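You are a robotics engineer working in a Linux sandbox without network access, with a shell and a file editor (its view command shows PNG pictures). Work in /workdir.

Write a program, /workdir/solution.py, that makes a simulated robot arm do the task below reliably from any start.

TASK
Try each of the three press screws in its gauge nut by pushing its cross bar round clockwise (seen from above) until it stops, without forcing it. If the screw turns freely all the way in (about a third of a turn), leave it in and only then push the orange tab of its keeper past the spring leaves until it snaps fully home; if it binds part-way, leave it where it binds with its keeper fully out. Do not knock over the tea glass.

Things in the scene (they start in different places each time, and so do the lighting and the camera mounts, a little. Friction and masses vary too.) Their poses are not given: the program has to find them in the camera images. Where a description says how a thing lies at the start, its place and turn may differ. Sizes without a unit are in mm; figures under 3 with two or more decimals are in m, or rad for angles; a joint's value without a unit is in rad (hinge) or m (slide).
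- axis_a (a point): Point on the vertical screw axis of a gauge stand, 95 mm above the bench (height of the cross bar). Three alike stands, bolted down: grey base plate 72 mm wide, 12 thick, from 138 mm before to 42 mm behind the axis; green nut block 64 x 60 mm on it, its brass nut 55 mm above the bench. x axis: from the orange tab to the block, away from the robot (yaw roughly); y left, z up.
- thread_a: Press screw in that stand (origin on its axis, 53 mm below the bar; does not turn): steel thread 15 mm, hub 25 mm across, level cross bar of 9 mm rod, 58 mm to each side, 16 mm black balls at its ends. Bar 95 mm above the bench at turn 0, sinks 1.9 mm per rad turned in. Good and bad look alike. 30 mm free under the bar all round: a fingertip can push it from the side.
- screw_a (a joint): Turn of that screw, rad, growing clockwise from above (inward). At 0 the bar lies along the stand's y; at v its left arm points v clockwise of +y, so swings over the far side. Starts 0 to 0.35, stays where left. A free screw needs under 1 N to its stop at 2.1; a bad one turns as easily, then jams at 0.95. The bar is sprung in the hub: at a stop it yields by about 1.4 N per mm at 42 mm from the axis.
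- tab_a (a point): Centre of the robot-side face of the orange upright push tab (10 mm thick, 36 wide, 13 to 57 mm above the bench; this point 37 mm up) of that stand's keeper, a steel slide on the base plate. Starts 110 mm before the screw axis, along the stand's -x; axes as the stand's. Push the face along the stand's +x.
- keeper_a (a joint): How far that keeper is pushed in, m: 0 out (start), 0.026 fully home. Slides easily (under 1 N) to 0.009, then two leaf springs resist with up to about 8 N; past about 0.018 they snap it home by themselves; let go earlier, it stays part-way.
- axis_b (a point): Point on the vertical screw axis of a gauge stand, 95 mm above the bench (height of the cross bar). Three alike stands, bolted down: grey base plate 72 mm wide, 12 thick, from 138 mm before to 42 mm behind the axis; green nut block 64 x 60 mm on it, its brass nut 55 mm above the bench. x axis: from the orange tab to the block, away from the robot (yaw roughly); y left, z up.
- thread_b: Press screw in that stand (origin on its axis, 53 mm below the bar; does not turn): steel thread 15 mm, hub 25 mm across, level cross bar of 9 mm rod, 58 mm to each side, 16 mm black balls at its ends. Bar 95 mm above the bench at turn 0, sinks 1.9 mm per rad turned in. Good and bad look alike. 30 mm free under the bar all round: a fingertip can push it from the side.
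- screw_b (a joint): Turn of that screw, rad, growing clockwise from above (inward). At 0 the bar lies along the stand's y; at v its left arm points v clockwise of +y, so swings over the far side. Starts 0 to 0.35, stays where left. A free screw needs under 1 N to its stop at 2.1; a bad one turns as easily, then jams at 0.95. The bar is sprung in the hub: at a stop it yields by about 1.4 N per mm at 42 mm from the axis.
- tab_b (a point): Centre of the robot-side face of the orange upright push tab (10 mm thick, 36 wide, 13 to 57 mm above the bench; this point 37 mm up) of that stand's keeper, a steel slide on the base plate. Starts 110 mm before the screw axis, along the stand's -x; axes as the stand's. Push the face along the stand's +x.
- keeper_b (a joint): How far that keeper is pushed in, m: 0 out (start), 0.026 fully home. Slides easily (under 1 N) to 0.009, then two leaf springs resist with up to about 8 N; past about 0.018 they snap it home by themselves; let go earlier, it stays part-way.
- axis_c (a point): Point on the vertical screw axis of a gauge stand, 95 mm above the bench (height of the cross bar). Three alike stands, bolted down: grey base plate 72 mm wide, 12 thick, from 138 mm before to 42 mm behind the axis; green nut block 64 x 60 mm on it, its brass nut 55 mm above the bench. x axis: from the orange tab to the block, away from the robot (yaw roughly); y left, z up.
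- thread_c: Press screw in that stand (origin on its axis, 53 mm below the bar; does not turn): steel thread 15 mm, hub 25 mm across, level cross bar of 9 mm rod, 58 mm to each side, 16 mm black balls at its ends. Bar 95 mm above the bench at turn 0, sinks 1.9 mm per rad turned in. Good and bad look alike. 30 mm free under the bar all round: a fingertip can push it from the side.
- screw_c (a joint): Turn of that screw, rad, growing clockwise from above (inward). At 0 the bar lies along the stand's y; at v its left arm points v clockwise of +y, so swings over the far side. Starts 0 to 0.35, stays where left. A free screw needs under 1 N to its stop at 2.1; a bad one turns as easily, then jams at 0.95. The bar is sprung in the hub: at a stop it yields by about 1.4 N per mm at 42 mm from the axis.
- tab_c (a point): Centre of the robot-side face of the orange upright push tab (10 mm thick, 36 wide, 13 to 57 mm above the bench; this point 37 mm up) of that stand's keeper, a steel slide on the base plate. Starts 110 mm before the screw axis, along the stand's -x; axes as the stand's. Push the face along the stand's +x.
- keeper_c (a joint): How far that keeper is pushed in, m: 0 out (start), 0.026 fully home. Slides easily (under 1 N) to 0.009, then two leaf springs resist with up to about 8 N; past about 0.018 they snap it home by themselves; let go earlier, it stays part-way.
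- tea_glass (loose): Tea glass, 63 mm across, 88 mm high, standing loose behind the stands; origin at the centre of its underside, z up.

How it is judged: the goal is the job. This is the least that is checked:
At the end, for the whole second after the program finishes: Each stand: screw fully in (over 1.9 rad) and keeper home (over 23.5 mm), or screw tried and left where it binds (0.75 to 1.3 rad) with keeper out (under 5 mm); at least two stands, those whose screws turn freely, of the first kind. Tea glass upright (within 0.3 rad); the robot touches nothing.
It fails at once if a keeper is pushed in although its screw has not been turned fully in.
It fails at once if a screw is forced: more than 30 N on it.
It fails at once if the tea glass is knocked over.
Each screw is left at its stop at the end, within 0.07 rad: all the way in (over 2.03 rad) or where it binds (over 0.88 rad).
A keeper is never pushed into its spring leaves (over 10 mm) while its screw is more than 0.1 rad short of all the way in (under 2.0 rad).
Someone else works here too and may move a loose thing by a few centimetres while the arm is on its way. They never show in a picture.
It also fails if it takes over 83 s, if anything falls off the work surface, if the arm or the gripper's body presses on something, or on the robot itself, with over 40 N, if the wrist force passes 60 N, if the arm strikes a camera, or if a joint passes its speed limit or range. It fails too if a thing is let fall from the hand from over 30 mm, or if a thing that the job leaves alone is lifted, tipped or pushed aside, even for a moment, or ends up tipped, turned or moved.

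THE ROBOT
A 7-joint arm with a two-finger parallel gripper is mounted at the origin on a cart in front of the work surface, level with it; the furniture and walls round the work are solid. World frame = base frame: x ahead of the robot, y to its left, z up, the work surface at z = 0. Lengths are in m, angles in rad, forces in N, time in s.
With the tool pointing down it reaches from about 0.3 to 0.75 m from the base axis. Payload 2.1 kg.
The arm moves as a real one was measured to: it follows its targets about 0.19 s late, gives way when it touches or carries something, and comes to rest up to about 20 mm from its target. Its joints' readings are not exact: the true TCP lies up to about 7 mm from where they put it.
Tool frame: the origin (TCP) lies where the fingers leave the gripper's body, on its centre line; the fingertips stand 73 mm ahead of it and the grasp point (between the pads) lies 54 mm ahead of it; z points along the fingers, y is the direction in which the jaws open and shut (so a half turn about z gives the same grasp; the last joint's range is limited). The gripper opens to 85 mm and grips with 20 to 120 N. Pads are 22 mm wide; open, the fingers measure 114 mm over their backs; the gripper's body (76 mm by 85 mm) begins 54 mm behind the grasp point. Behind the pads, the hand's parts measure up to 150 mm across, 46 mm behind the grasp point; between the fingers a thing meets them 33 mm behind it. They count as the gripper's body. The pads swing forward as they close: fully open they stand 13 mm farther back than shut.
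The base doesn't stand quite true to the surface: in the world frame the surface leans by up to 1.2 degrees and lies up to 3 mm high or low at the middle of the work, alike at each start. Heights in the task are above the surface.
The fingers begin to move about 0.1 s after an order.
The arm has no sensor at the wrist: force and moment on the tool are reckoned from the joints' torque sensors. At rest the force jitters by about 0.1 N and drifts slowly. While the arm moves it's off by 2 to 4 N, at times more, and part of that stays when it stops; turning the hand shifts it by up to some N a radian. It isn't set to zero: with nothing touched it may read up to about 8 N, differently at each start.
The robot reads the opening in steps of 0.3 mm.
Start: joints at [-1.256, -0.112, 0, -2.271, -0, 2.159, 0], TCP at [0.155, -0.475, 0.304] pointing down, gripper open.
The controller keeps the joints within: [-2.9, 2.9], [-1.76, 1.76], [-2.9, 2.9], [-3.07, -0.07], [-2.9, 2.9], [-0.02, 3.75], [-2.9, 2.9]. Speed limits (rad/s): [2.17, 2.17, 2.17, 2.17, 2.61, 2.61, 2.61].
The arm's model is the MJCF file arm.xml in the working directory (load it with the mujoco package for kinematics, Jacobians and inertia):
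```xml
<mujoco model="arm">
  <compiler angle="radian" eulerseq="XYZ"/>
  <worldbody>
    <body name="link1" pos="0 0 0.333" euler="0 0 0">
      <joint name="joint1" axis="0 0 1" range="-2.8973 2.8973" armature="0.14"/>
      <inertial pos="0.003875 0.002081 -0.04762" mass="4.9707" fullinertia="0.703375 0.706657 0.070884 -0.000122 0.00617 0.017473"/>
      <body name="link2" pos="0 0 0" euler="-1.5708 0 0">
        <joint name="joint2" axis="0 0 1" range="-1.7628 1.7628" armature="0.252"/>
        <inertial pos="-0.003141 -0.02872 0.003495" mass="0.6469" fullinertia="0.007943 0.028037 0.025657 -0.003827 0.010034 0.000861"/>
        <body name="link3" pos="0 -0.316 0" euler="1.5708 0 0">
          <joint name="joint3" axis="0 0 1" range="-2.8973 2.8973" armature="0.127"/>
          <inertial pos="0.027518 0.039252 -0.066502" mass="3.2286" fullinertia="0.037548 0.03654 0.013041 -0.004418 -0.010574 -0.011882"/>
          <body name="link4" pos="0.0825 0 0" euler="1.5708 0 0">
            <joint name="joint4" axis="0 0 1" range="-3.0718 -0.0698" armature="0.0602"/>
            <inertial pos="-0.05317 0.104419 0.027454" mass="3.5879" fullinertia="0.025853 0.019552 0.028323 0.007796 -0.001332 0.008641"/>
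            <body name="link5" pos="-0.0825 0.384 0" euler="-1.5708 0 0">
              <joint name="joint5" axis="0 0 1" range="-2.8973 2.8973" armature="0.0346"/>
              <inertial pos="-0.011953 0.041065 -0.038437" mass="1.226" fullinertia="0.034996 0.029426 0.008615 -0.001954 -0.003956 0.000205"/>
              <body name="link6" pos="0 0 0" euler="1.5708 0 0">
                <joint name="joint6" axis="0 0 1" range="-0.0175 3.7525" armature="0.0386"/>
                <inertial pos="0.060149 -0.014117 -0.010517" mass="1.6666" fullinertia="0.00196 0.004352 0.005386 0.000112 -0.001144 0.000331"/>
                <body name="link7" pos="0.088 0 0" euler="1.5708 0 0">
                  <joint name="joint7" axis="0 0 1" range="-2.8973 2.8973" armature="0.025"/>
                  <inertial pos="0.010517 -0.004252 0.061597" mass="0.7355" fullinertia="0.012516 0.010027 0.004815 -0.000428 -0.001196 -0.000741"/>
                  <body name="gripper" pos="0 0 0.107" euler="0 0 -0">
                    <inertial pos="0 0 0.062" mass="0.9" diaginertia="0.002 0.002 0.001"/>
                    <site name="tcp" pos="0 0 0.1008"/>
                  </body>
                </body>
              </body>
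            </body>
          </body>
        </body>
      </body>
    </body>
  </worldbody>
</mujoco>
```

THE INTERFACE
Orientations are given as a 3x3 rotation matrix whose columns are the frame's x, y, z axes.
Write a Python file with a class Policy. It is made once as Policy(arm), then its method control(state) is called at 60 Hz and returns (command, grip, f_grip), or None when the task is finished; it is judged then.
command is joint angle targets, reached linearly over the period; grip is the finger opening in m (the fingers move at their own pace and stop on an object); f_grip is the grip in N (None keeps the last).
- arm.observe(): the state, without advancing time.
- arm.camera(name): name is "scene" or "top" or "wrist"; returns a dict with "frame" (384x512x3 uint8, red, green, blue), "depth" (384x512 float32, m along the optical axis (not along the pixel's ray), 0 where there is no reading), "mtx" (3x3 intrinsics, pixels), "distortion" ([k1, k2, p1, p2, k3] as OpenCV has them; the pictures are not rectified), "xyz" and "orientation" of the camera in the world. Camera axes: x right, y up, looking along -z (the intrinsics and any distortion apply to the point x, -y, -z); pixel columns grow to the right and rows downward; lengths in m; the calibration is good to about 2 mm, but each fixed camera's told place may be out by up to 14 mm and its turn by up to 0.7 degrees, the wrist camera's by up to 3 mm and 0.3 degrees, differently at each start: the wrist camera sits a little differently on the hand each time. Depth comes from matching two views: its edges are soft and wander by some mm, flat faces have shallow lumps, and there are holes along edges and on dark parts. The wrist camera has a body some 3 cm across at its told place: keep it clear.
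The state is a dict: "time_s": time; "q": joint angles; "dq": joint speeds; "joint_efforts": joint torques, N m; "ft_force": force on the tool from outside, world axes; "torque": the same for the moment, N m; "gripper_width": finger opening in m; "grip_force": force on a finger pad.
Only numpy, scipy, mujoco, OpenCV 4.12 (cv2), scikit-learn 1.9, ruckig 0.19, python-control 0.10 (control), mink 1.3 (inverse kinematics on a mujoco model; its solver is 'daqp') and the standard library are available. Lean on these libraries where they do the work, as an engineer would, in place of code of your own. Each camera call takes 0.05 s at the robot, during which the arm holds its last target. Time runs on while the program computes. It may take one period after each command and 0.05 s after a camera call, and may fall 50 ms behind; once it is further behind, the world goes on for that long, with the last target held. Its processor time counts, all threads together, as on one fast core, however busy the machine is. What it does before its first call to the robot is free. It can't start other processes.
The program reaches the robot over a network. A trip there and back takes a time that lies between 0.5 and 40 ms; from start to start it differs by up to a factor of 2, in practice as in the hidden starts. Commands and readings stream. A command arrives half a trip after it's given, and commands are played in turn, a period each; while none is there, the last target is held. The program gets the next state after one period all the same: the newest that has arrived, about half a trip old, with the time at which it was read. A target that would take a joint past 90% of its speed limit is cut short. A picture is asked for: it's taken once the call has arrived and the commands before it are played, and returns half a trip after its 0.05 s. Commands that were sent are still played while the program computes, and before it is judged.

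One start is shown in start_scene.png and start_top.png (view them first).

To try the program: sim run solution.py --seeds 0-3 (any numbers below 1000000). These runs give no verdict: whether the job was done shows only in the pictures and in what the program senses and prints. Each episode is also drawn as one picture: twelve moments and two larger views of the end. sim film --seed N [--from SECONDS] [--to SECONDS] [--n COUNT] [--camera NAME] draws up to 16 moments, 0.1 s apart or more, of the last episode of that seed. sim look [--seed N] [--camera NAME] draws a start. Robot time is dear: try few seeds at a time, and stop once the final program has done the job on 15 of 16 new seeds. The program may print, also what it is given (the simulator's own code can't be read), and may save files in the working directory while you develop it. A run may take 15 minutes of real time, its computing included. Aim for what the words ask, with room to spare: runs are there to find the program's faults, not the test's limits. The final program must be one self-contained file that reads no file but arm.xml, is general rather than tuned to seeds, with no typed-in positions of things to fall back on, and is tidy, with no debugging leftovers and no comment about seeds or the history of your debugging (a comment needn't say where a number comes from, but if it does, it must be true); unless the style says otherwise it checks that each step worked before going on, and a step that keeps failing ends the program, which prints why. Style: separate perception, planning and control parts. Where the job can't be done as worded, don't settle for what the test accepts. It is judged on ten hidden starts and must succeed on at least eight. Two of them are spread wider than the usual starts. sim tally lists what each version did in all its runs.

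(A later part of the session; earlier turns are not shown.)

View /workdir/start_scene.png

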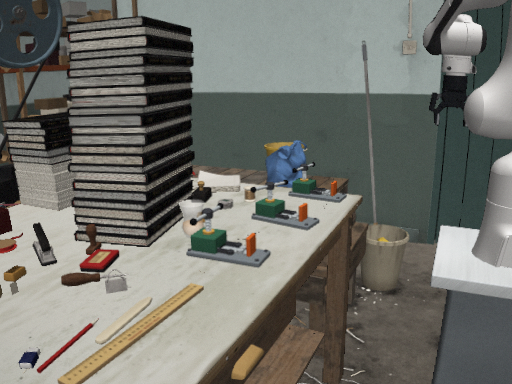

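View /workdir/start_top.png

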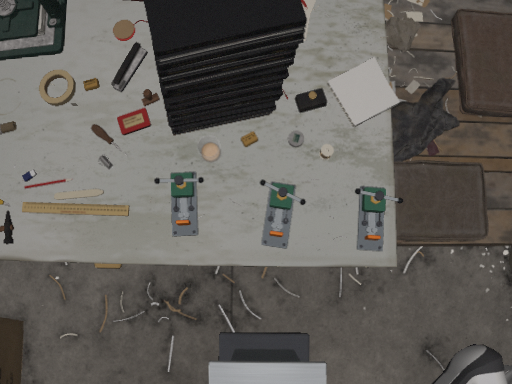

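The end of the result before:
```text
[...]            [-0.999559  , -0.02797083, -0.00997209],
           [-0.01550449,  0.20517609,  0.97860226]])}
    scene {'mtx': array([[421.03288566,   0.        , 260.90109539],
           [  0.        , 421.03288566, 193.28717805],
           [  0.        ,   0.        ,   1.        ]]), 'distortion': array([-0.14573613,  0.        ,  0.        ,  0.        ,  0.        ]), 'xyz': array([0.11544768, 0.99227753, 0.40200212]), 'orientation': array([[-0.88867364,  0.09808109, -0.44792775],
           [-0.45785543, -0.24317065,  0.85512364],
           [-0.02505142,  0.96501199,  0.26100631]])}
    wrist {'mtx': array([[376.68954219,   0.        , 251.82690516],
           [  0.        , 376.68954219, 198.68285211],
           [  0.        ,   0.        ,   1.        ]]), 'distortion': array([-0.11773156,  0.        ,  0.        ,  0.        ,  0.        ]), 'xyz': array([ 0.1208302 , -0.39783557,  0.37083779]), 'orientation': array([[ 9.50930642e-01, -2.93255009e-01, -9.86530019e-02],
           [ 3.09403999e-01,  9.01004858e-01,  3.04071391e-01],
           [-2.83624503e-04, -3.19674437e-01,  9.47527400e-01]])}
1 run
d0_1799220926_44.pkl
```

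```bash
cd /workdir; cat > dev/v0.py <<'E'
import pickle,glob,cv2,numpy as np,mujoco
d=pickle.load(open(glob.glob('data/d0*')[0],'rb'))
def cloud(c):
    h,w=c['depth'].shape
    u,v=np.meshgrid(np.arange(w),np.arange(h))
    n=cv2.undistortPoints(np.stack([u,v],-1).reshape(-1,1,2).astype(float),c['mtx'],c['distortion']).reshape(h,w,2)
    r=np.dstack([n[...,0],-n[...,1],-np.ones((h,w))])@c['orientation'].T
    return c['xyz']+r*c['depth'][...,None]
c=d['top'];P=cloud(c)
z=cv2.applyColorMap(np.clip((P[...,2]+.02)/.14*255,0,255).astype(np.uint8),cv2.COLORMAP_JET); z[c['depth']==0]=0
f=c['frame'][...,::-1]
cv2.imwrite('m.png',np.vstack([cv2.resize(a[100:260,130:400],None,fx=4,fy=4,interpolation=cv2.INTER_NEAREST) for a in (f,z)]))
m=mujoco.MjModel.from_xml_path('arm.xml');D=mujoco.MjData(m);D.qpos[:]=d['st']['q'];mujoco.mj_forward(m,D)
R=D.site_xmat[0].reshape(3,3);p=D.site_xpos[0];print(p,R)
c=d['wrist'];print(R.T@(c['xyz']-p),R.T@c['orientation'])
Q=(cloud(c)-p)@R; k=(c['depth']>0)&(c['depth']<.25); print(k.sum(),Q[k].min(0),Q[k].max(0))
for zz in np.arange(0,.6,.05):
    k=(P[...,2]>zz)&(P[...,2]<zz+.05)&(P[...,0]>.5)&(abs(P[...,1])<.5)&(d['top']['depth']>0)
    if k.any(): print(zz,k.sum(),P[k][:,0].min(),P[k][:,1].min(),P[k][:,1].max())
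for uv in [(197,172),(273,172),(338,180),(219,143),(170,135),(275,110)]: print(P[uv[1],uv[0]])
E
python dev/v0.py
```

View /workdir/m.png

```text
[ 0.15485213 -0.47543863  0.30071748] [[ 3.09687164e-01 -9.50836479e-01 -1.96229630e-03]
 [-9.50817488e-01 -3.09693381e-01  6.00955320e-03]
 [-6.32181258e-03  4.70414805e-06 -9.99980017e-01]]
[-0.08476579  0.00831647 -0.06958579] [[ 3.06074240e-04 -9.45487566e-01 -3.25658056e-01]
 [-9.99999915e-01 -1.99185049e-04 -3.61567064e-04]
 [ 2.76990947e-04  3.25658138e-01 -9.45487546e-01]]
18975 [-0.02131932 -0.16827286 -0.00919109] [0.11043777 0.17087771 0.14887769]
0.0 20062 0.5000278002828008 -0.3827635814854462 0.4999998888566439
0.05 1802 0.5620559874048744 -0.2753165517784184 0.442266208660651
0.1 569 0.661626424736043 -0.07511477487963733 0.32048429354923674
0.15000000000000002 786 0.783298307430649 -0.03324482579126606 0.29911290618905156
0.2 894 0.7819622550861121 -0.0448809207762157 0.2930400570414032
0.25 846 0.7835215550069796 -0.05973915192979473 0.2810976206797025
0.30000000000000004 765 0.7761514449390228 -0.058717625149023615 0.2619224451100368
0.35000000000000003 1262 0.7753913740620573 -0.05697919283268305 0.25002361639012083
0.4 1393 0.7759767436913335 -0.06735523438602015 0.27104365929195917
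0.45 1721 0.7686801888086047 -0.06705498357899278 0.2393755706401472
0.5 5952 0.7755848835359217 -0.06705225929073078 0.2507480920761796
[0.66222767 0.17871389 0.06507607]
[ 0.66199634 -0.02805869  0.04163361]
[ 0.6333422  -0.20539131  0.04593108]
[0.75389288 0.12126653 0.03003745]
[0.78268293 0.26142934 0.03011974]
[ 0.86074382 -0.04080851 -0.00268444]
```

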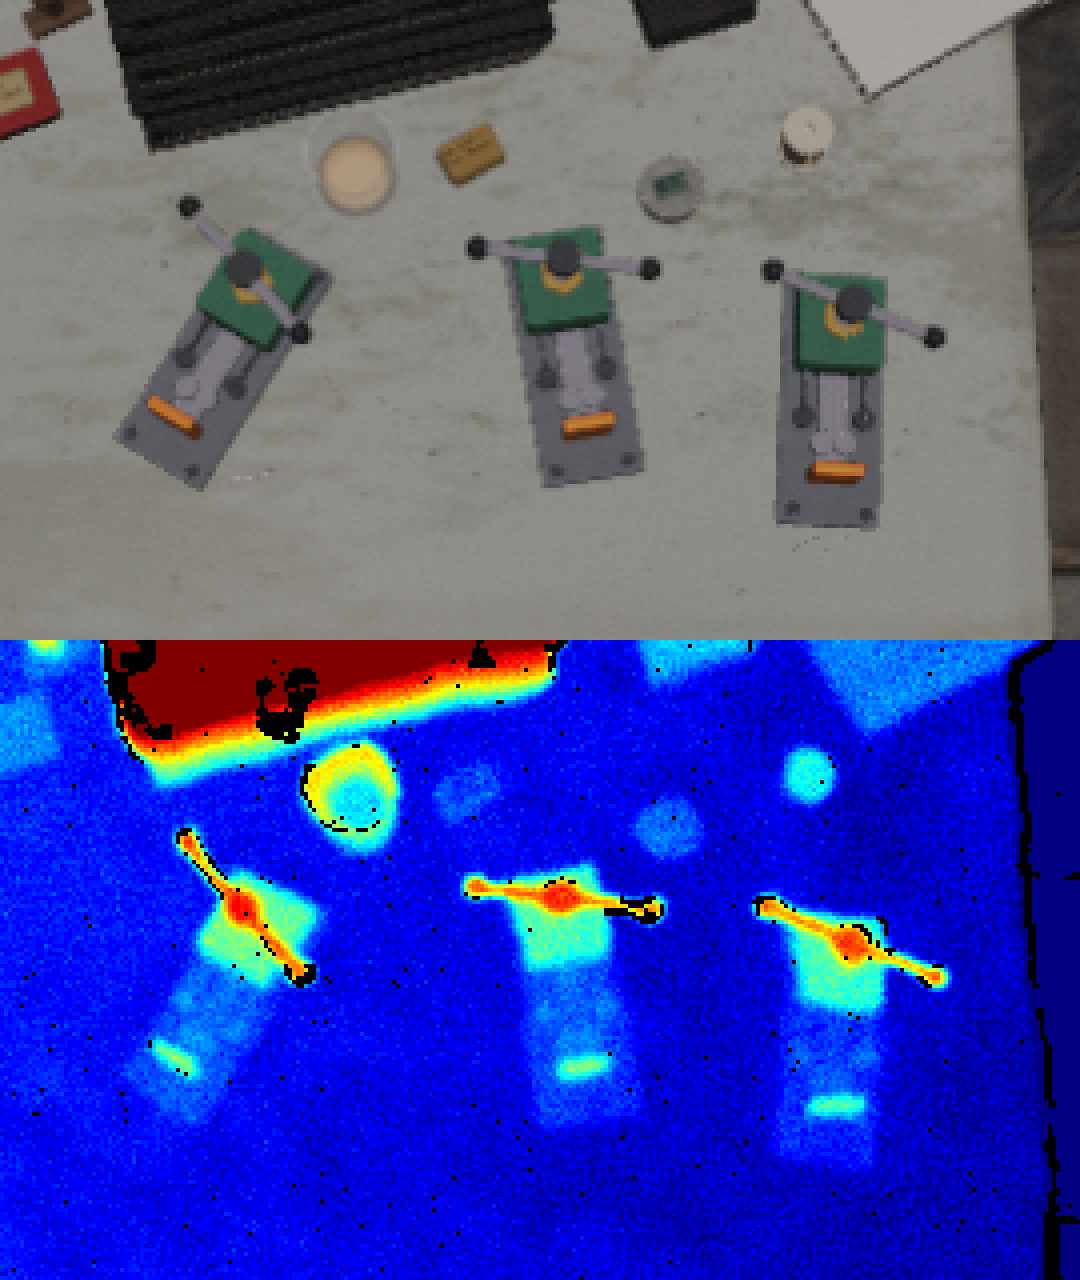

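```bash
cd /workdir; cat > dev/v1.py <<'E'
exec(open('dev/v0.py').read().split("c=d['top']")[0])
c=d['top'];P=cloud(c);hsv=cv2.cvtColor(c['frame'],cv2.COLOR_RGB2HSV)
for name,m in (('g',cv2.inRange(hsv,(55,70,30),(90,255,255))),('o',cv2.inRange(hsv,(5,140,70),(22,255,255)))):
    n,l,s,ce=cv2.connectedComponentsWithStats(m)
    for i in range(1,n):
        k=(l==i)&(c['depth']>0)
        if k.sum()>12: print(name,k.sum(),np.median(P[k],0).round(3),np.median(hsv[k],0))
E
python dev/v1.py
cat > dev/exp1.py <<'E'
import pickle, numpy as np, mujoco, mink, cv2, time
from ruckig import Ruckig, InputParameter, Trajectory
DT=1/60
def cloud(c):
    h,w=c['depth'].shape
    u,v=np.meshgrid(np.arange(w),np.arange(h))
    n=cv2.undistortPoints(np.stack([u,v],-1).reshape(-1,1,2).astype(float),c['mtx'],c['distortion']).reshape(h,w,2)
    r=np.dstack([n[...,0],-n[...,1],-np.ones((h,w))])@c['orientation'].T
    return c['xyz']+r*c['depth'][...,None]
def rot(yaw):
    c,s=np.cos(yaw),np.sin(yaw); return np.array([[c,s,0],[s,-c,0],[0,0,-1.]])
class Policy:
    def __init__(s, arm):
        s.arm=arm; s.m=mujoco.MjModel.from_xml_path('arm.xml'); s.cfg=mink.Configuration(s.m)
        s.t=mink.FrameTask('tcp','site',1.,.5,lm_damping=1e-3); s.p=mink.PostureTask(s.m,np.array([0,0,.05,0,0,0,0]))
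        s.p.set_target(np.zeros(7)); s.g=None; s.log=[]; s.pics=[]
    def ik(s,p,R,n=1):
        s.t.set_target(mink.SE3.from_rotation_and_translation(mink.SO3.from_matrix(R),p))
        for _ in range(n): s.cfg.integrate_inplace(mink.solve_ik(s.cfg,[s.t,s.p],1.,'daqp',1e-4),1.)
        return s.cfg.q.copy()
    def pic(s,n):
        s.pics.append((n,s.arm.camera(n),s.st)); return s.pics[-1][1]
    def run(s):
        c=s.pic('top');P=cloud(c);hsv=cv2.cvtColor(c['frame'],cv2.COLOR_RGB2HSV)
        n,l,st,ce=cv2.connectedComponentsWithStats(cv2.dilate(cv2.inRange(hsv,(55,70,30),(90,255,255)),np.ones((5,5))))
        B=[]
        for i in range(1,n):
            k=(l==i)&(c['depth']>0)
            if k.sum()>300:
                p=np.median(P[k],0)
                if .4<p[0]<.75 and abs(p[1])<.5 and .02<p[2]<.07:B.append(p)
        B.sort(key=lambda p:p[1]);print(B)
        q=s.st['q'].copy();s.cfg.update(q)
        for j,b in enumerate(B):
            p=np.array([b[0]-.0,b[1],.27 if j!=1 else .24]);q1=s.ik(p,rot(0),60)
            T=2.5 if j==0 else 1.3
            for t in np.linspace(0,1,int(T*60)): yield q+(q1-q)*(10*t**3-15*t**4+6*t**5)
            q=q1
            for _ in range(60): yield q
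            s.pic('wrist')
        for t in np.linspace(0,2*np.pi,420):
            yield s.ik(p+.03*np.array([np.cos(t)-1,np.sin(t),0]),rot(0),2)
        for _ in range(40): yield s.cfg.q.copy()
    def control(s, st):
        s.st=st
        if s.g is None: s.g=s.run()
        q=next(s.g,None)
        if q is None:
            pickle.dump((s.log,s.pics),open('/workdir/data/e1.pkl','wb'));return None
        s.log.append((st,q)); return q,0.,40
E
sim run dev/exp1.py --seeds 6
```

```text
g 59 [ 0.697 -0.032  0.043] [ 75. 101.  93.]
g 148 [0.681 0.172 0.044] [ 75. 104.  92.]
g 190 [0.651 0.206 0.045] [ 75. 104.  90.]
g 255 [ 0.654 -0.017  0.04 ] [ 75. 104.  91.]
g 46 [ 0.661 -0.226  0.042] [75.  98.5 93. ]
g 271 [ 0.618 -0.202  0.039] [ 75. 103.  91.]
o 107 [0.944 0.529 0.015] [ 18. 145. 103.]
o 123 [0.772 0.043 0.007] [ 18. 145. 121.]
o 18 [ 0.666 -0.018  0.046] [ 20.  147.5 151. ]
o 22 [ 0.629 -0.205  0.048] [ 20. 150. 151.]
o 54 [0.579 0.247 0.041] [ 13.  191.5 171. ]
o 64 [ 0.566 -0.036  0.039] [ 13.  184.5 159.5]
o 60 [ 0.532 -0.203  0.03 ] [ 13. 188. 177.]
seed 6: ran (17.32 s)
  peaks (forces smoothed over 0.04 s; joint_speed as a share of its limit): {'wrist_N': 2.34, 'joint_speed': 0.36}
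  printed:
    [array([ 0.61950537, -0.30168103,  0.04911938]), array([0.66145064, 0.02656436, 0.0516967 ]), array([0.56333107, 0.11142566, 0.0537698 ])]
seed 6 drawn, picture: /workdir/pics/film_2_6.png
1 run
```

```bash
cd /workdir; python -c "import matplotlib; print(matplotlib.__version__)"; cat > dev/v2.py <<'E'
exec(open('dev/v0.py').read().split("c=d['top']")[0])
np.set_printoptions(precision=4,suppress=True,linewidth=170)
log,pics=pickle.load(open('data/e1.pkl','rb'))
m=mujoco.MjModel.from_xml_path('arm.xml');D=mujoco.MjData(m)
def fk(q):
    D.qpos[:]=q;mujoco.mj_forward(m,D);return D.site_xpos[0].copy(),D.site_xmat[0].reshape(3,3).copy()
rows=[]
for n,c,st in pics[1:]:
    p,R=fk(st['q']);print(R.T@(c['xyz']-p),(R.T@c['orientation']).ravel(),st['gripper_width'])
    P=cloud(c);z=cv2.applyColorMap(np.clip((P[...,2]+.02)/.14*255,0,255).astype(np.uint8),cv2.COLORMAP_JET); z[c['depth']==0]=0
    rows.append(np.vstack([c['frame'][...,::-1],z]))
    Q=(P-p)@R;k=(c['depth']>0)&(c['depth']<.19)
    for zz in np.arange(0,.08,.008):
        kk=k&(Q[...,2]>zz)&(Q[...,2]<zz+.008)
        if kk.sum()>5 and len(rows)==1: print(round(zz,3),kk.sum(),np.percentile(Q[kk],2,axis=0),np.percentile(Q[kk],98,axis=0))
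cv2.imwrite('m.png',np.hstack(rows))
for st,q in log[::12]:
    print(round(st['time_s'],2),fk(q)[0],((fk(st['q'])[0]-fk(q)[0])*1e3).round(1),((st['q']-q)*1e3).round(0),st['ft_force'].round(1))
E
python dev/v2.py
```

View /workdir/m.png

```text
3.11.2
[-0.0848  0.0083 -0.0696] [ 0.0003 -0.9455 -0.3257 -1.     -0.0002 -0.0004  0.0003  0.3257 -0.9455] 0.0
0.0 4258 [-0.0184 -0.0457  0.0002] [-0.0092  0.0453  0.0078]
0.008 5053 [-0.0139 -0.0397  0.0083] [0.0013 0.0387 0.0158]
0.016 3769 [-0.0146 -0.0339  0.0161] [0.0067 0.033  0.0238]
0.024 1424 [-0.0146 -0.0371  0.0241] [0.011  0.0335 0.0317]
0.032 1192 [-0.0125 -0.0266  0.0322] [0.014  0.0293 0.0398]
0.04 881 [-0.0124 -0.0239  0.0402] [0.0181 0.0281 0.0478]
0.048 775 [-0.0121 -0.0167  0.0481] [0.0132 0.0146 0.0558]
0.056 598 [-0.0121 -0.0162  0.0561] [0.0174 0.0143 0.0637]
0.064 132 [-0.012  -0.0443  0.0641] [0.0468 0.0144 0.0715]
0.072 55 [-0.0081 -0.0335  0.0726] [0.0512 0.0154 0.0795]
[-0.0848  0.0083 -0.0696] [ 0.0003 -0.9455 -0.3257 -1.     -0.0002 -0.0004  0.0003  0.3257 -0.9455] 0.0
[-0.0848  0.0083 -0.0696] [ 0.0003 -0.9455 -0.3257 -1.     -0.0002 -0.0004  0.0003  0.3257 -0.9455] 0.0
0.0 [ 0.1549 -0.4754  0.3007] [0. 0. 0.] [0. 0. 0. 0. 0. 0. 0.] [-0.4  3.9  0.3]
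0.26 [ 0.1569 -0.4758  0.3008] [-2.1  0.4 -0.9] [-4. -1.  0. -3.  0.  1.  2.] [-0.5  4.6  0.4]
0.46 [ 0.1694 -0.4777  0.3013] [-13.8   2.7  -3.6] [-24. -13.   0. -23.   0.   4.  15.] [ 0.1  5.2 -0.2]
0.66 [ 0.1982 -0.4807  0.3022] [-32.    7.6  -5.1] [-53. -44.   0. -64.   0.  12.  37.] [-2.   3.5  0.3]
0.86 [ 0.2449 -0.4818  0.3027] [-50.5   7.7  -3.5] [ -82.  -77.    0. -102.    0.   25.   57.] [-3.1  4.5  1.1]
1.06 [ 0.3074 -0.4759  0.3019] [-66.4   1.1  -1.5] [-105. -101.    1. -133.    0.   42.   74.] [-3.4  3.2  0.2]
1.26 [ 0.3795 -0.4588  0.2987] [-76.  -10.6   0.4] [-119. -115.    2. -154.   -0.   57.   86.] [-2.9  4.6  1. ]
1.46 [ 0.4523 -0.4295  0.2933] [-76.8 -22.7   2.3] [-121. -117.    3. -160.    0.   61.   92.] [-3.8  5.7  1.3]
1.66 [ 0.5166 -0.392   0.2864] [-68.2 -30.7   3.4] [-111. -109.    4. -153.   -0.   60.   89.] [-2.6  3.6  0.1]
1.86 [ 0.5661 -0.3541  0.2795] [-52.8 -31.    2.6] [ -89.  -92.    4. -134.    0.   57.   80.] [-4.   3.7 -1.2]
2.06 [ 0.5984 -0.3241  0.2741] [-35.  -23.1   0.2] [ -60.  -68.    4. -107.    0.   52.   64.] [-4.1  3.   2. ]
2.26 [ 0.6147 -0.307   0.271 ] [-18.4 -10.8  -2.9] [-31. -42.   4. -75.   0.  45.  46.] [-5.7  4.4  1. ]
2.46 [ 0.6194 -0.3018  0.27  ] [-6.  -0.3 -5.5] [ -8. -19.   4. -48.   0.  39.  29.] [-3.4  4.1  0.4]
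2.66 [ 0.6195 -0.3017  0.27  ] [-1.2  2.7 -6.4] [ -1.  -8.   4. -33.  -0.  35.  18.] [-4.1  3.7  0.7]
2.86 [ 0.6195 -0.3017  0.27  ] [-0.7  2.4 -5.9] [ -1.  -7.   4. -30.   0.  34.  15.] [-4.6  2.6  0.4]
3.06 [ 0.6195 -0.3017  0.27  ] [-0.6  2.4 -5.7] [ -1.  -7.   4. -29.   0.  33.  15.] [-3.9  2.9  0.8]
3.26 [ 0.6195 -0.3017  0.27  ] [-0.6  2.4 -5.7] [ -1.  -7.   4. -29.  -0.  33.  15.] [-3.4  2.8  0.5]
3.46 [ 0.6195 -0.3017  0.27  ] [-0.6  2.4 -5.7] [ -1.  -7.   4. -29.  -0.  33.  15.] [-3.1  2.2  0.5]
3.73 [ 0.62   -0.3004  0.2699] [-1.2  1.  -5.6] [ -4.  -7.   4. -28.   0.  33.  13.] [-3.2  2.   0.5]
3.92 [ 0.6299 -0.2739  0.2674] [-10.7 -24.7  -3.1] [-43.  -2.   4. -14.  -0.  23. -28.] [-3.8  3.  -0.4]
4.12 [ 0.65   -0.2049  0.2609] [-21.7 -73.9   2.2] [-116.   11.    4.   21.   -0.   -0. -120.] [-6.3 -0.6 -0.4]
4.33 [ 0.6648 -0.1105  0.2524] [ -12.8 -100.2    5.8] [-153.   30.    5.   63.   -0.  -32. -161.] [-5.7 -0.1  1.6]
4.53 [ 0.6662 -0.0263  0.2448] [  4.8 -82.1   3.3] [-126.   45.    6.   82.   -0.  -51. -138.] [-5.3  2.6  1.1]
4.72 [0.6624 0.019  0.2407] [ 12.5 -36.8  -4. ] [-61.  52.   6.  75.  -0. -40. -78.] [-4.5  5.7  0.6]
4.92 [0.6615 0.0266 0.24  ] [ 8.6  1.6 -9. ] [ -4.  47.   6.  54.   0. -27. -24.] [-4.6  3.3 -0.2]
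5.12 [0.6615 0.0266 0.24  ] [ 6.   4.7 -8.3] [  3.  39.   3.  44.   0. -24. -16.] [-5.1  2.3 -0.5]
5.33 [0.6615 0.0266 0.24  ] [ 5.7  1.1 -7.3] [  1.  36.   0.  41.  -0. -24. -16.] [-6.7  2.9  1.2]
5.53 [0.6615 0.0266 0.24  ] [ 5.5  1.  -7.5] [  1.  36.   0.  41.   0. -24. -16.] [-6.9  3.8  2.1]
5.72 [0.6615 0.0266 0.24  ] [ 5.5  1.  -7.6] [  1.  36.   0.  40.   0. -24. -16.] [-5.9  3.3  1.7]
5.92 [0.6615 0.0266 0.24  ] [ 5.5  1.  -7.6] [  1.  36.   0.  40.  -0. -24. -16.] [-6.1  2.9  1.7]
6.18 [0.659  0.0295 0.2412] [ 8.  -1.9 -8.8] [ -4.  44.   0.  50.   0. -25. -21.] [-6.   3.5  1.2]
6.38 [0.6459 0.0439 0.247 ] [ 19.5 -15.9 -14.2] [-26.  83.   0.  94.   0. -31. -43.] [-5.8  3.   0.6]
6.58 [0.6216 0.0676 0.256 ] [ 34.7 -28.1 -19.3] [-49. 128.   0. 147.  -0. -40. -65.] [-3.4  2.   0.1]
6.78 [0.5931 0.091  0.264 ] [ 42.6 -24.7 -18.2] [-49. 145.   1. 168.  -0. -45. -66.] [-5.3  4.8  1.2]
6.98 [0.5715 0.1061 0.2686] [ 35.8 -13.1 -12.6] [-32. 120.   1. 141.   0. -44. -51.] [-4.5  2.5  0.9]
7.18 [0.5636 0.1113 0.27  ] [18.8 -3.  -7.2] [-12.  71.   1.  83.  -0. -36. -32.] [-4.3  2.3  1.5]
7.38 [0.5633 0.1114 0.27  ] [ 6.9 -0.1 -4.9] [ -3.  36.   1.  41.   0. -28. -23.] [-4.8  1.7  1. ]
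7.58 [0.5633 0.1114 0.27  ] [ 4.8 -0.5 -5.6] [ -3.  31.   1.  32.   0. -24. -23.] [-4.3  1.9  0.5]
7.78 [0.5633 0.1114 0.27  ] [ 4.6 -0.6 -6. ] [ -3.  31.   1.  31.   0. -23. -23.] [-3.9  3.5  1.1]
7.98 [0.5633 0.1114 0.27  ] [ 4.6 -0.5 -6. ] [ -3.  31.   1.  31.   0. -23. -23.] [-4.3  3.6  1.6]
8.18 [0.5633 0.1114 0.27  ] [ 4.6 -0.5 -6. ] [ -3.  31.   1.  31.   0. -23. -23.] [-4.6  2.9  1.6]
8.44 [0.5632 0.1141 0.27  ] [ 4.7 -3.2 -6. ] [ -8.  30.   1.  29.   0. -22. -28.] [-4.4  3.5  1.3]
8.64 [0.5622 0.1194 0.27  ] [ 5.6 -7.9 -6. ] [-16.  29.   1.  29.   0. -22. -34.] [-4.7  4.3  0.9]
8.84 [0.5603 0.1245 0.27  ] [ 6.5 -8.  -6. ] [-17.  31.   1.  32.   0. -23. -35.] [-5.8  2.4  1.4]
9.04 [0.5576 0.1291 0.27  ] [ 7.9 -6.6 -6.1] [-15.  36.   1.  38.   0. -24. -33.] [-4.5  4.1 -0.1]
9.24 [0.554  0.1331 0.27  ] [ 9.7 -5.8 -6.9] [-14.  43.   1.  44.   0. -25. -33.] [-4.9 -0.   0.4]
9.44 [0.5498 0.1365 0.27  ] [11.  -5.  -7.4] [-14.  47.   1.  49.  -0. -26. -32.] [-3.6  0.7 -0.2]
9.64 [0.545 0.139 0.27 ] [11.8 -4.1 -7.2] [-13.  50.   1.  53.   0. -27. -31.] [-3.8  2.3  0.5]
9.84 [0.5399 0.1407 0.27  ] [12.2 -3.2 -7.1] [-12.  52.   1.  55.   0. -28. -30.] [-4.6  3.1  0.3]
10.04 [0.5346 0.1414 0.27  ] [12.6 -2.2 -7.1] [-10.  53.   1.  57.  -0. -28. -29.] [-4.6  5.9  0.6]
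10.24 [0.5292 0.1411 0.27  ] [12.7 -1.3 -7.1] [ -9.  54.   1.  57.   0. -28. -27.] [-4.   2.4  0.8]
10.44 [0.5239 0.1399 0.27  ] [12.6 -0.4 -7. ] [ -7.  55.   1.  58.   0. -28. -26.] [-5.9  2.8  0.6]
10.64 [0.519  0.1378 0.27  ] [12.2  0.5 -7. ] [ -5.  55.   1.  57.   0. -28. -24.] [-6.6  2.2  1.6]
10.84 [0.5145 0.1348 0.27  ] [11.5  2.2 -6.9] [ -2.  54.   1.  55.   0. -28. -21.] [-4.5  2.9  1.1]
11.04 [0.5106 0.131  0.27  ] [10.3  4.6 -6.8] [  3.  52.   1.  53.  -0. -27. -16.] [-6.   2.6  1.3]
11.24 [0.5075 0.1267 0.27  ] [ 8.9  7.3 -6.7] [  9.  50.   0.  50.   0. -26.  -9.] [-4.9  2.5  2.4]
11.44 [0.5052 0.1218 0.27  ] [ 7.7  8.3 -6.6] [ 12.  48.  -0.  47.   0. -25.  -1.] [-4.9  3.6  0.9]
11.64 [0.5038 0.1166 0.27  ] [ 6.6  8.6 -6.5] [ 13.  45.  -0.  43.   0. -24.   8.] [-5.1  2.1  1. ]
11.84 [0.5033 0.1112 0.27  ] [ 5.3  9.1 -6.4] [ 15.  41.  -0.  39.   0. -24.  18.] [-5.3  3.8  0.1]
12.04 [0.5039 0.1058 0.27  ] [ 4.1  9.4 -6.4] [ 16.  38.  -0.  35.   0. -23.  26.] [-5.8  4.6  1. ]
12.24 [0.5053 0.1007 0.27  ] [ 2.9  9.1 -6.3] [ 16.  34.  -0.  30.   0. -22.  27.] [-4.9  2.3  0.7]
12.44 [0.5077 0.0958 0.27  ] [ 1.7  8.5 -6.2] [ 16.  30.  -0.  25.   0. -21.  27.] [-4.7  3.5  2.1]
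12.64 [0.5109 0.0915 0.27  ] [-0.3  7.7 -6.2] [ 15.  23.  -0.  17.   0. -18.  26.] [-4.8  1.4 -0.7]
12.84 [0.5149 0.0878 0.27  ] [-3.1  6.7 -6. ] [ 14.  14.  -0.   6.   0. -15.  25.] [-5.3  4.3 -1.2]
13.04 [0.5194 0.0849 0.27  ] [-6.4  5.5 -5.9] [ 13.   3.  -0.  -8.   0. -10.  24.] [-5.5  2.8 -1.7]
13.24 [0.5244 0.0828 0.27  ] [-10.2   4.2  -5.3] [ 11. -10.  -0. -23.  -0.  -6.  22.] [-3.5  2.6  0.9]
13.44 [0.5296 0.0817 0.27  ] [-12.3   3.1  -3.4] [ 10. -21.  -0. -33.   0.  -2.  21.] [-5.3  3.6 -0.2]
13.64 [0.535  0.0815 0.27  ] [-12.7   2.2  -3.1] [  8. -25.  -0. -37.   0.   2.  19.] [-4.7  1.6  1.6]
13.84 [0.5404 0.0823 0.27  ] [-12.2   1.3  -3.6] [  6. -24.  -0. -39.   0.   6.  17.] [-5.6  2.5  0.8]
14.04 [0.5455 0.084  0.27  ] [-11.5   0.4  -4. ] [  4. -23.  -0. -40.   0.  10.  15.] [-5.8  2.3  0.1]
14.24 [0.5502 0.0866 0.27  ] [-10.5  -1.3  -4.2] [  1. -22.  -0. -40.   0.  15.  12.] [-5.7  2.8  0.3]
14.44 [0.5543 0.09   0.27  ] [-9.1 -3.9 -4.4] [ -4. -21.  -0. -40.   0.  19.   7.] [-6.3  4.   0.7]
14.64 [0.5578 0.0941 0.27  ] [-7.6 -6.8 -4.6] [-10. -19.  -0. -39.   0.  22.   1.] [-5.3  3.   1.5]
14.84 [0.5605 0.0988 0.27  ] [-6.2 -7.9 -4.9] [-12. -17.  -0. -37.   0.  26.  -6.] [-5.5  3.3  1.1]
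15.04 [0.5624 0.1039 0.27  ] [-4.8 -8.2 -5.1] [-13. -14.  -0. -35.   0.  28. -15.] [-5.5  1.1 -0.4]
15.24 [0.5632 0.1092 0.27  ] [-3.3 -8.7 -5.3] [-14. -11.  -0. -32.   0.  30. -23.] [-4.4  2.5  1.1]
15.44 [0.5633 0.1114 0.27  ] [-2.  -6.  -5.4] [ -9.  -7.  -0. -27.   0.  31. -26.] [-3.9  4.3 -0.1]
15.64 [0.5633 0.1114 0.27  ] [-1.6 -3.2 -5.6] [ -5.  -4.  -0. -24.   0.  31. -24.] [-6.1  3.2  0.7]
15.84 [0.5633 0.1114 0.27  ] [-1.5 -3.1 -5.6] [ -5.  -4.  -0. -23.   0.  31. -24.] [-4.7  3.9  0.2]
```

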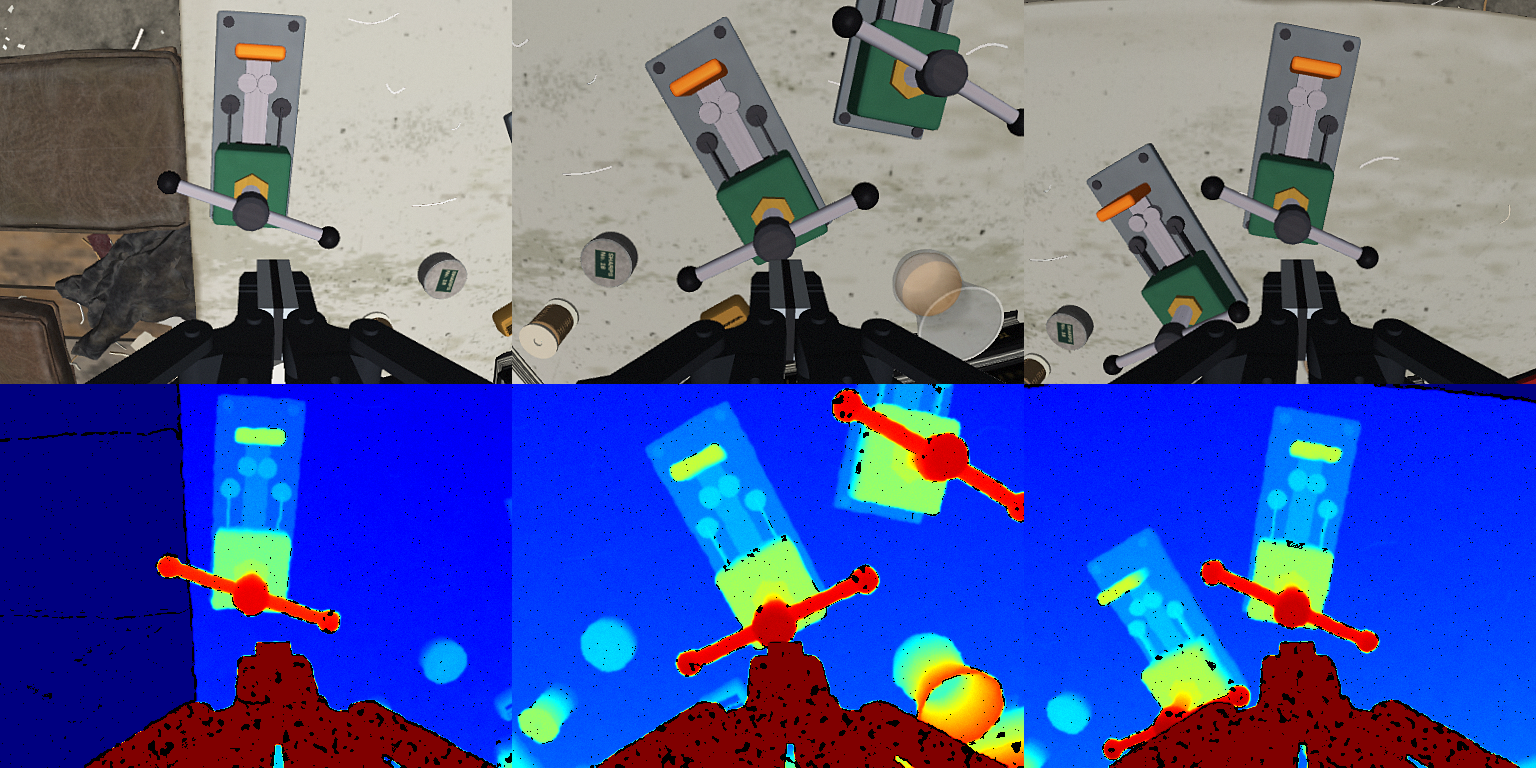

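```bash
cd /workdir; cat > dev/ident.py <<'E'
import pickle,numpy as np,mujoco
from scipy.optimize import least_squares
import matplotlib; matplotlib.use('Agg'); import matplotlib.pyplot as plt
np.set_printoptions(precision=3,suppress=True,linewidth=170)
log,pics=pickle.load(open('data/e1.pkl','rb'))
t=np.array([s['time_s'] for s,_ in log]);Q=np.array([s['q'] for s,_ in log]);U=np.array([q for _,q in log]);V=np.array([s['dq'] for s,_ in log]);F=np.array([s['ft_force'] for s,_ in log])
print(np.unique(np.diff(t).round(3),return_counts=True))
m=mujoco.MjModel.from_xml_path('arm.xml');D=mujoco.MjData(m)
tt=np.arange(0,t[-1],.002)
def sim(p,j):
    d,w,tau,fr,b=p;u=np.interp(tt-d,t,U[:,j]);x=Q[0,j];v=0;o=np.empty(len(tt));a=w*w*.002
    for i,ui in enumerate(u):
        v1=(v+a*(ui+b-x))/(1+a*tau);c=a*fr/(1+a*tau)
        v=0 if abs(v1)<c else v1-c*np.sign(v1);x+=v*.002;o[i]=x
    return np.interp(t,tt,o)
fig,ax=plt.subplots(4,2,figsize=(16,12));ax=ax.ravel()
for k,j in enumerate((0,1,3,5,6)):
    r=least_squares(lambda p:sim(p,j)-Q[:,j],[.05,12,.14,.01,0],x_scale=[.01,3,.01,.003,.003],diff_step=1e-3,max_nfev=25)
    print(j,r.x,np.std(r.fun));ax[k].plot(t,Q[:,j]-U[:,j],t,sim(r.x,j)-U[:,j])
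ax[5].plot(t,F);ax[6].plot(t,V)
plt.tight_layout();plt.savefig('m.png',dpi=80)
E
python dev/ident.py
cat > dev/v3.py <<'E'
exec(open('dev/v0.py').read().split("c=d['top']")[0])
np.set_printoptions(precision=4,suppress=True,linewidth=170)
import matplotlib; matplotlib.use('Agg'); import matplotlib.pyplot as plt
log,pics=pickle.load(open('data/e1.pkl','rb'))
fig,ax=plt.subplots(3,3,figsize=(18,12))
for r,(n,c,st) in enumerate(pics[1:]):
    P=cloud(c);ok=c['depth']>0
    k=ok&(abs(P[...,2])<.02);
    for _ in range(4):
        A=np.c_[P[k][:,:2],np.ones(k.sum())];w=np.linalg.lstsq(A,P[k][:,2],rcond=None)[0]
        H=P[...,2]-P[...,:2]@w[:2]-w[2];k=ok&(abs(H)<.003)
    print(w,H[k].std(),np.median(H[k]))
    ctr=[np.array([.62,-.30]),np.array([.661,.027]),np.array([.563,.111])][r]
    top=ok&(H>.085)&(H<.12)&(np.linalg.norm(P[...,:2]-ctr,axis=2)<.03);ctr=P[top][:,:2].mean(0)
    k=ok&(H>.006)&(H<.125)&(np.linalg.norm(P[...,:2]-ctr+[.04,0],axis=2)<.11)
    col=c['frame'][k]/255
    ax[r,0].scatter(P[k][:,0],P[k][:,1],c=col,s=2);ax[r,0].axis('equal')
    ax[r,1].scatter(P[k][:,0],H[k],c=col,s=2);ax[r,2].scatter(P[k][:,1],H[k],c=col,s=2)
    for a in ax[r]:a.grid()
plt.tight_layout();plt.savefig('m2.png',dpi=85)
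c=pics[1][1];cv2.imwrite('m3.png',cv2.resize(c['frame'][150:340,140:360,::-1],None,fx=5,fy=5,interpolation=cv2.INTER_NEAREST))
E
python dev/v3.py
```

View /workdir/m.png

View /workdir/m2.png

View /workdir/m3.png

```text
(array([0.017, 0.075, 0.083]), array([941,   3,   1]))
0 [ 0.087  9.361  0.103  0.005 -0.001] 0.0017731298817031758
1 [0.085 7.795 0.169 0.021 0.015] 0.00194166112346173
3 [ 0.068 -9.216  0.196  0.029  0.006] 0.00493621422213598
5 [    0.126 12012.647     0.186     0.027     0.006] 0.0028627103824386308
6 [ 0.079 10.561  0.113  0.021 -0.002] 0.0037987854128167403
[ 0.0192 -0.005  -0.014 ] 0.0007851200592128711 -1.5877393203488077e-05
[ 0.0272  0.0002 -0.0132] 0.0007530735501985787 -1.5461824403088797e-05
[ 0.0286  0.003  -0.0121] 0.0007696371047261984 -8.203768721173552e-06
```

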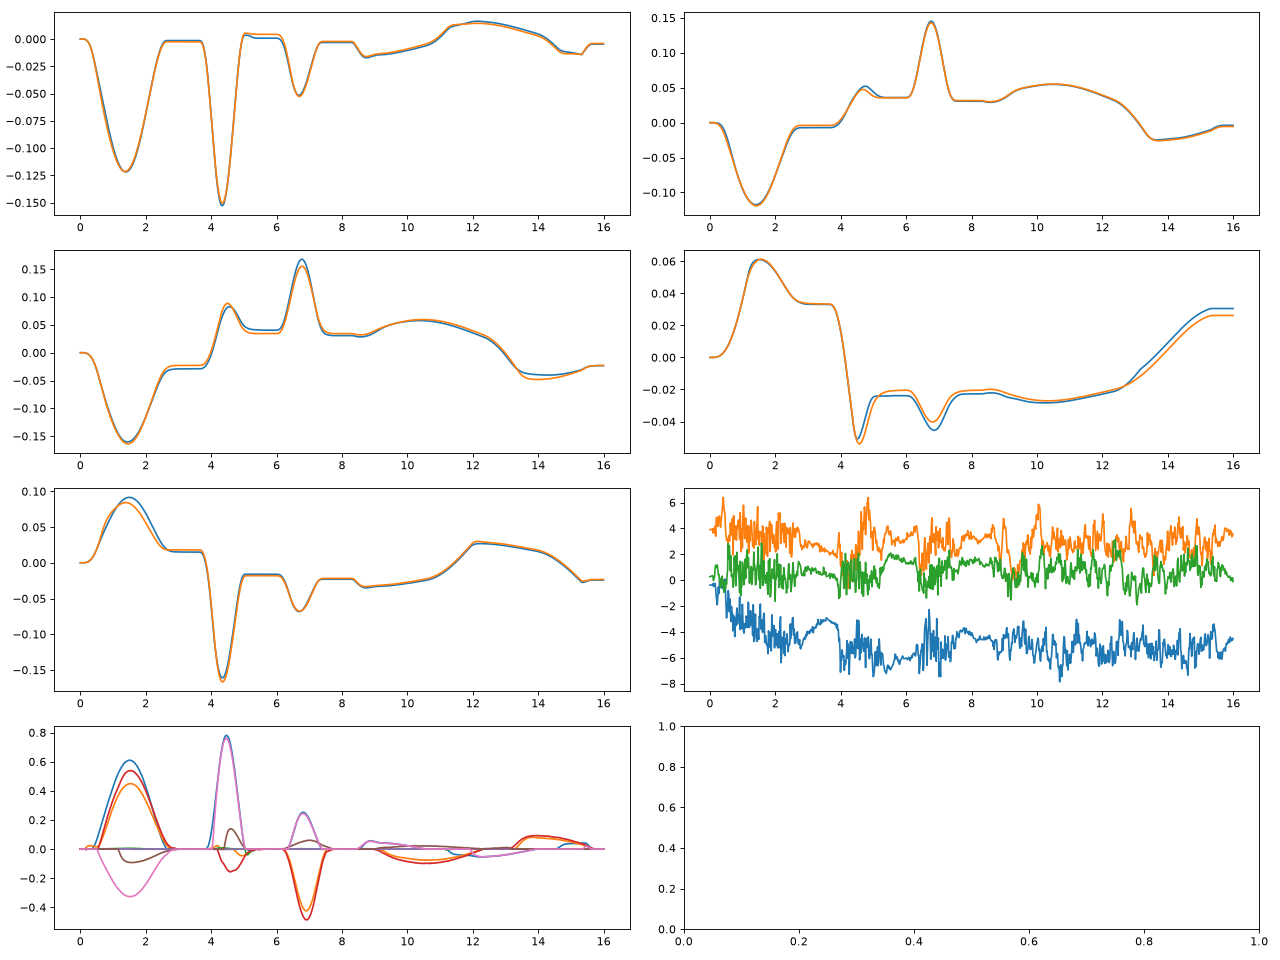

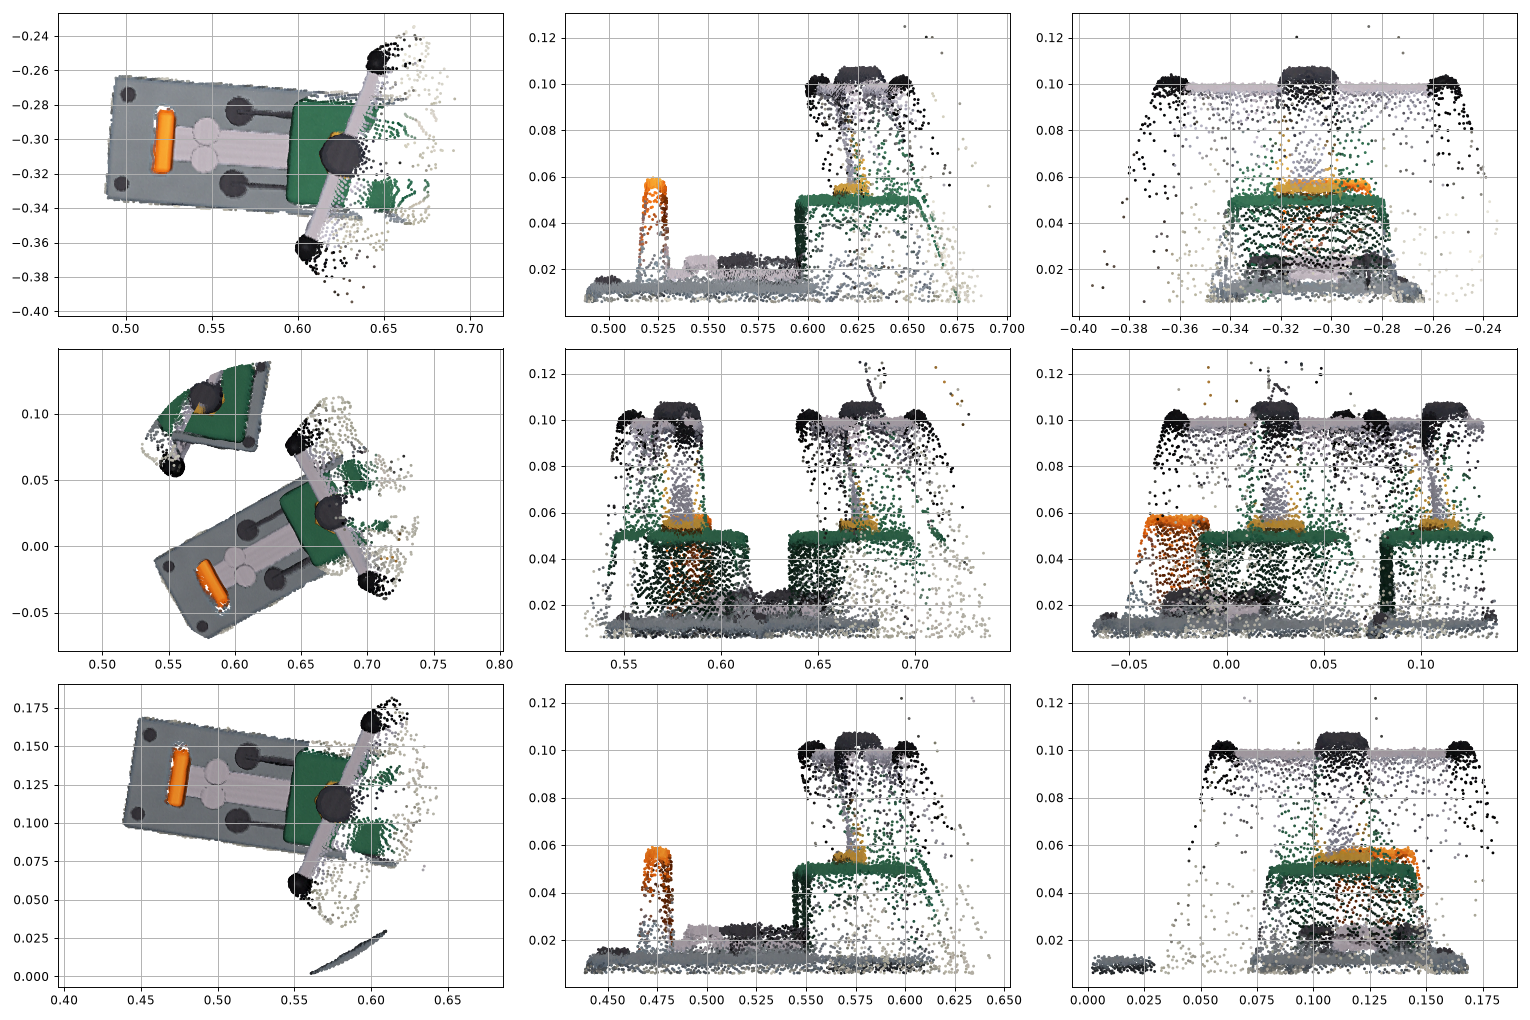

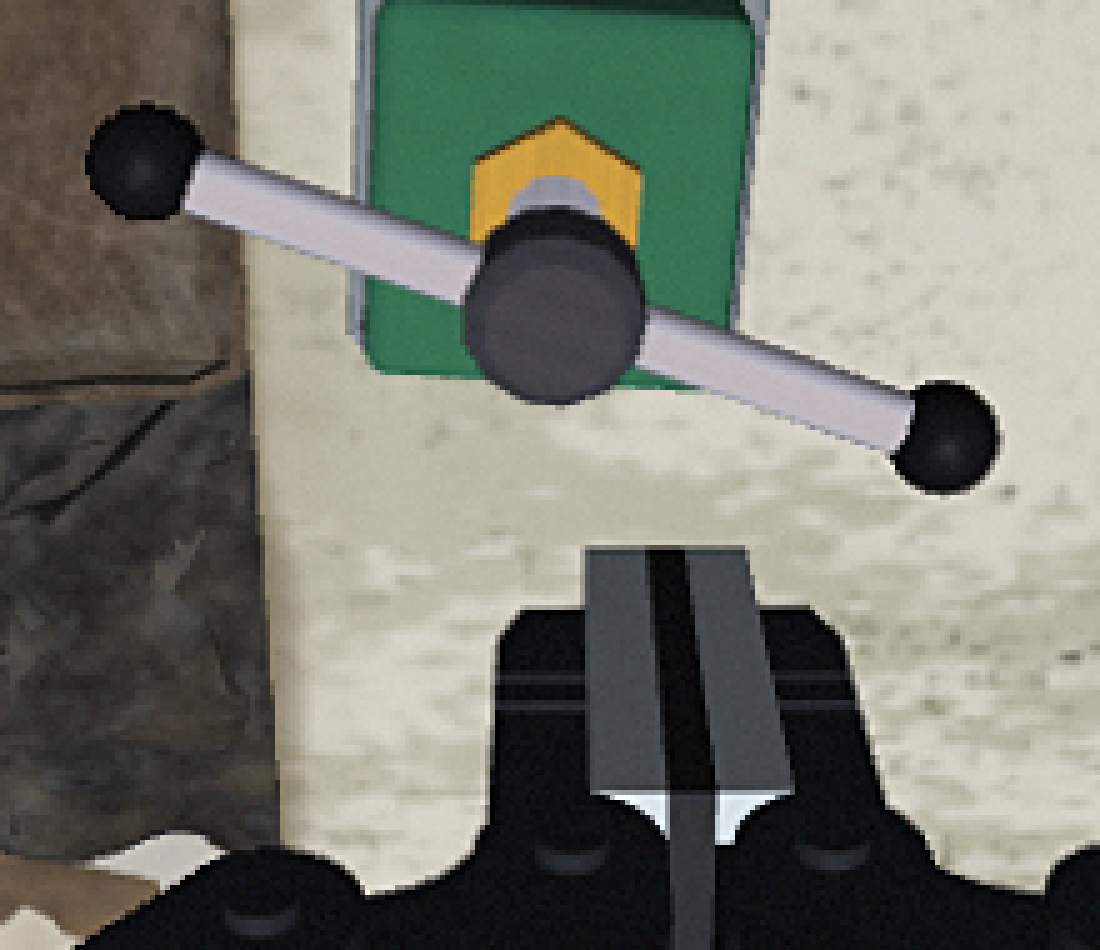

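```bash
cd /workdir; cat > dev/ident2.py <<'E'
import os; os.environ['OMP_NUM_THREADS']='1'
import pickle,numpy as np,mujoco,sys
from scipy.optimize import least_squares
from multiprocessing import Pool
np.set_printoptions(precision=3,suppress=True,linewidth=170)
log,pics=pickle.load(open('data/e1.pkl','rb'))
t=np.array([s['time_s'] for s,_ in log]);Q=np.array([s['q'] for s,_ in log]);U=np.array([q for _,q in log])
m=mujoco.MjModel.from_xml_path('arm.xml');D=mujoco.MjData(m);m.opt.gravity[:]=0;h=m.opt.timestep=.003
m.dof_solimp[:,:2]=.999;m.dof_solref[:,0]=.006
tt=np.arange(0,t[-1],h);J=np.zeros((6,7))
Kq=np.array([40,30,50,25,35,25,10.]);Dq=np.array([4,6,5,5,3,2,1.])
p0=np.r_[.06,1,750,15,1,37,2,  1,1,1,1,.5,.5,.3, 0.,0,0]
def sim(p):
    mujoco.mj_resetData(m,D);D.qpos[:]=Q[0];m.dof_frictionloss[:]=abs(p[7:14])
    u=np.array([np.interp(tt-p[0],t,U[:,j]) for j in range(7)]).T;o=np.empty((len(tt),7))
    kx=np.repeat(p[2:4],3);dx=np.repeat(p[5:7],3);b=np.array([0,p[14],0,p[15],0,p[16],0]);m.dof_damping[:]=abs(p[4])*Dq
    for i in range(len(tt)):
        mujoco.mj_step1(m,D);mujoco.mj_jac(m,D,J[:3],J[3:],D.xpos[8],8);e=u[i]-D.qpos
        D.qfrc_applied[:]=p[1]*Kq*e+J.T@(kx*(J@e)-dx*(J@D.qvel))+D.qfrc_bias+b
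        mujoco.mj_step2(m,D);o[i]=D.qpos
    return np.array([np.interp(t,tt,o[:,j]) for j in range(7)]).T
def res(p): return np.r_[((sim(p)-Q)*[2,2,1,1.5,1,1,.5]).ravel(),(p-p0)/sc*.004]
sc=np.r_[.03,.3,200,5,.3,15,1,[.3]*7,.3,.3,.3]
def jac(p):
    r=pool.map(res,[p]+[p+np.eye(len(p))[i]*sc[i]*.03 for i in range(len(p))]);return np.array([(x-r[0])/(sc[i]*.03) for i,x in enumerate(r[1:])]).T
pool=Pool(4)
print(np.std(sim(p0)-Q,0)*1e3)
r=least_squares(res,p0,jac,x_scale=sc,max_nfev=20);print(r.x,np.std(sim(r.x)-Q,0)*1e3);np.save('data/plant.npy',r.x)
E
time python dev/ident2.py
```

```text
[14.159 15.045  2.554 17.235  0.011  4.386 11.011]
[  0.098   0.918 416.577  18.776   0.984  36.985   2.11    0.763   1.098   0.659   0.877   0.5     0.724   0.485   1.936  -0.738  -0.056] [0.597 1.762 0.524 1.545 0.019 0.82  1.858]

real	0m5.574s
user	0m12.417s
sys	0m0.126s
```

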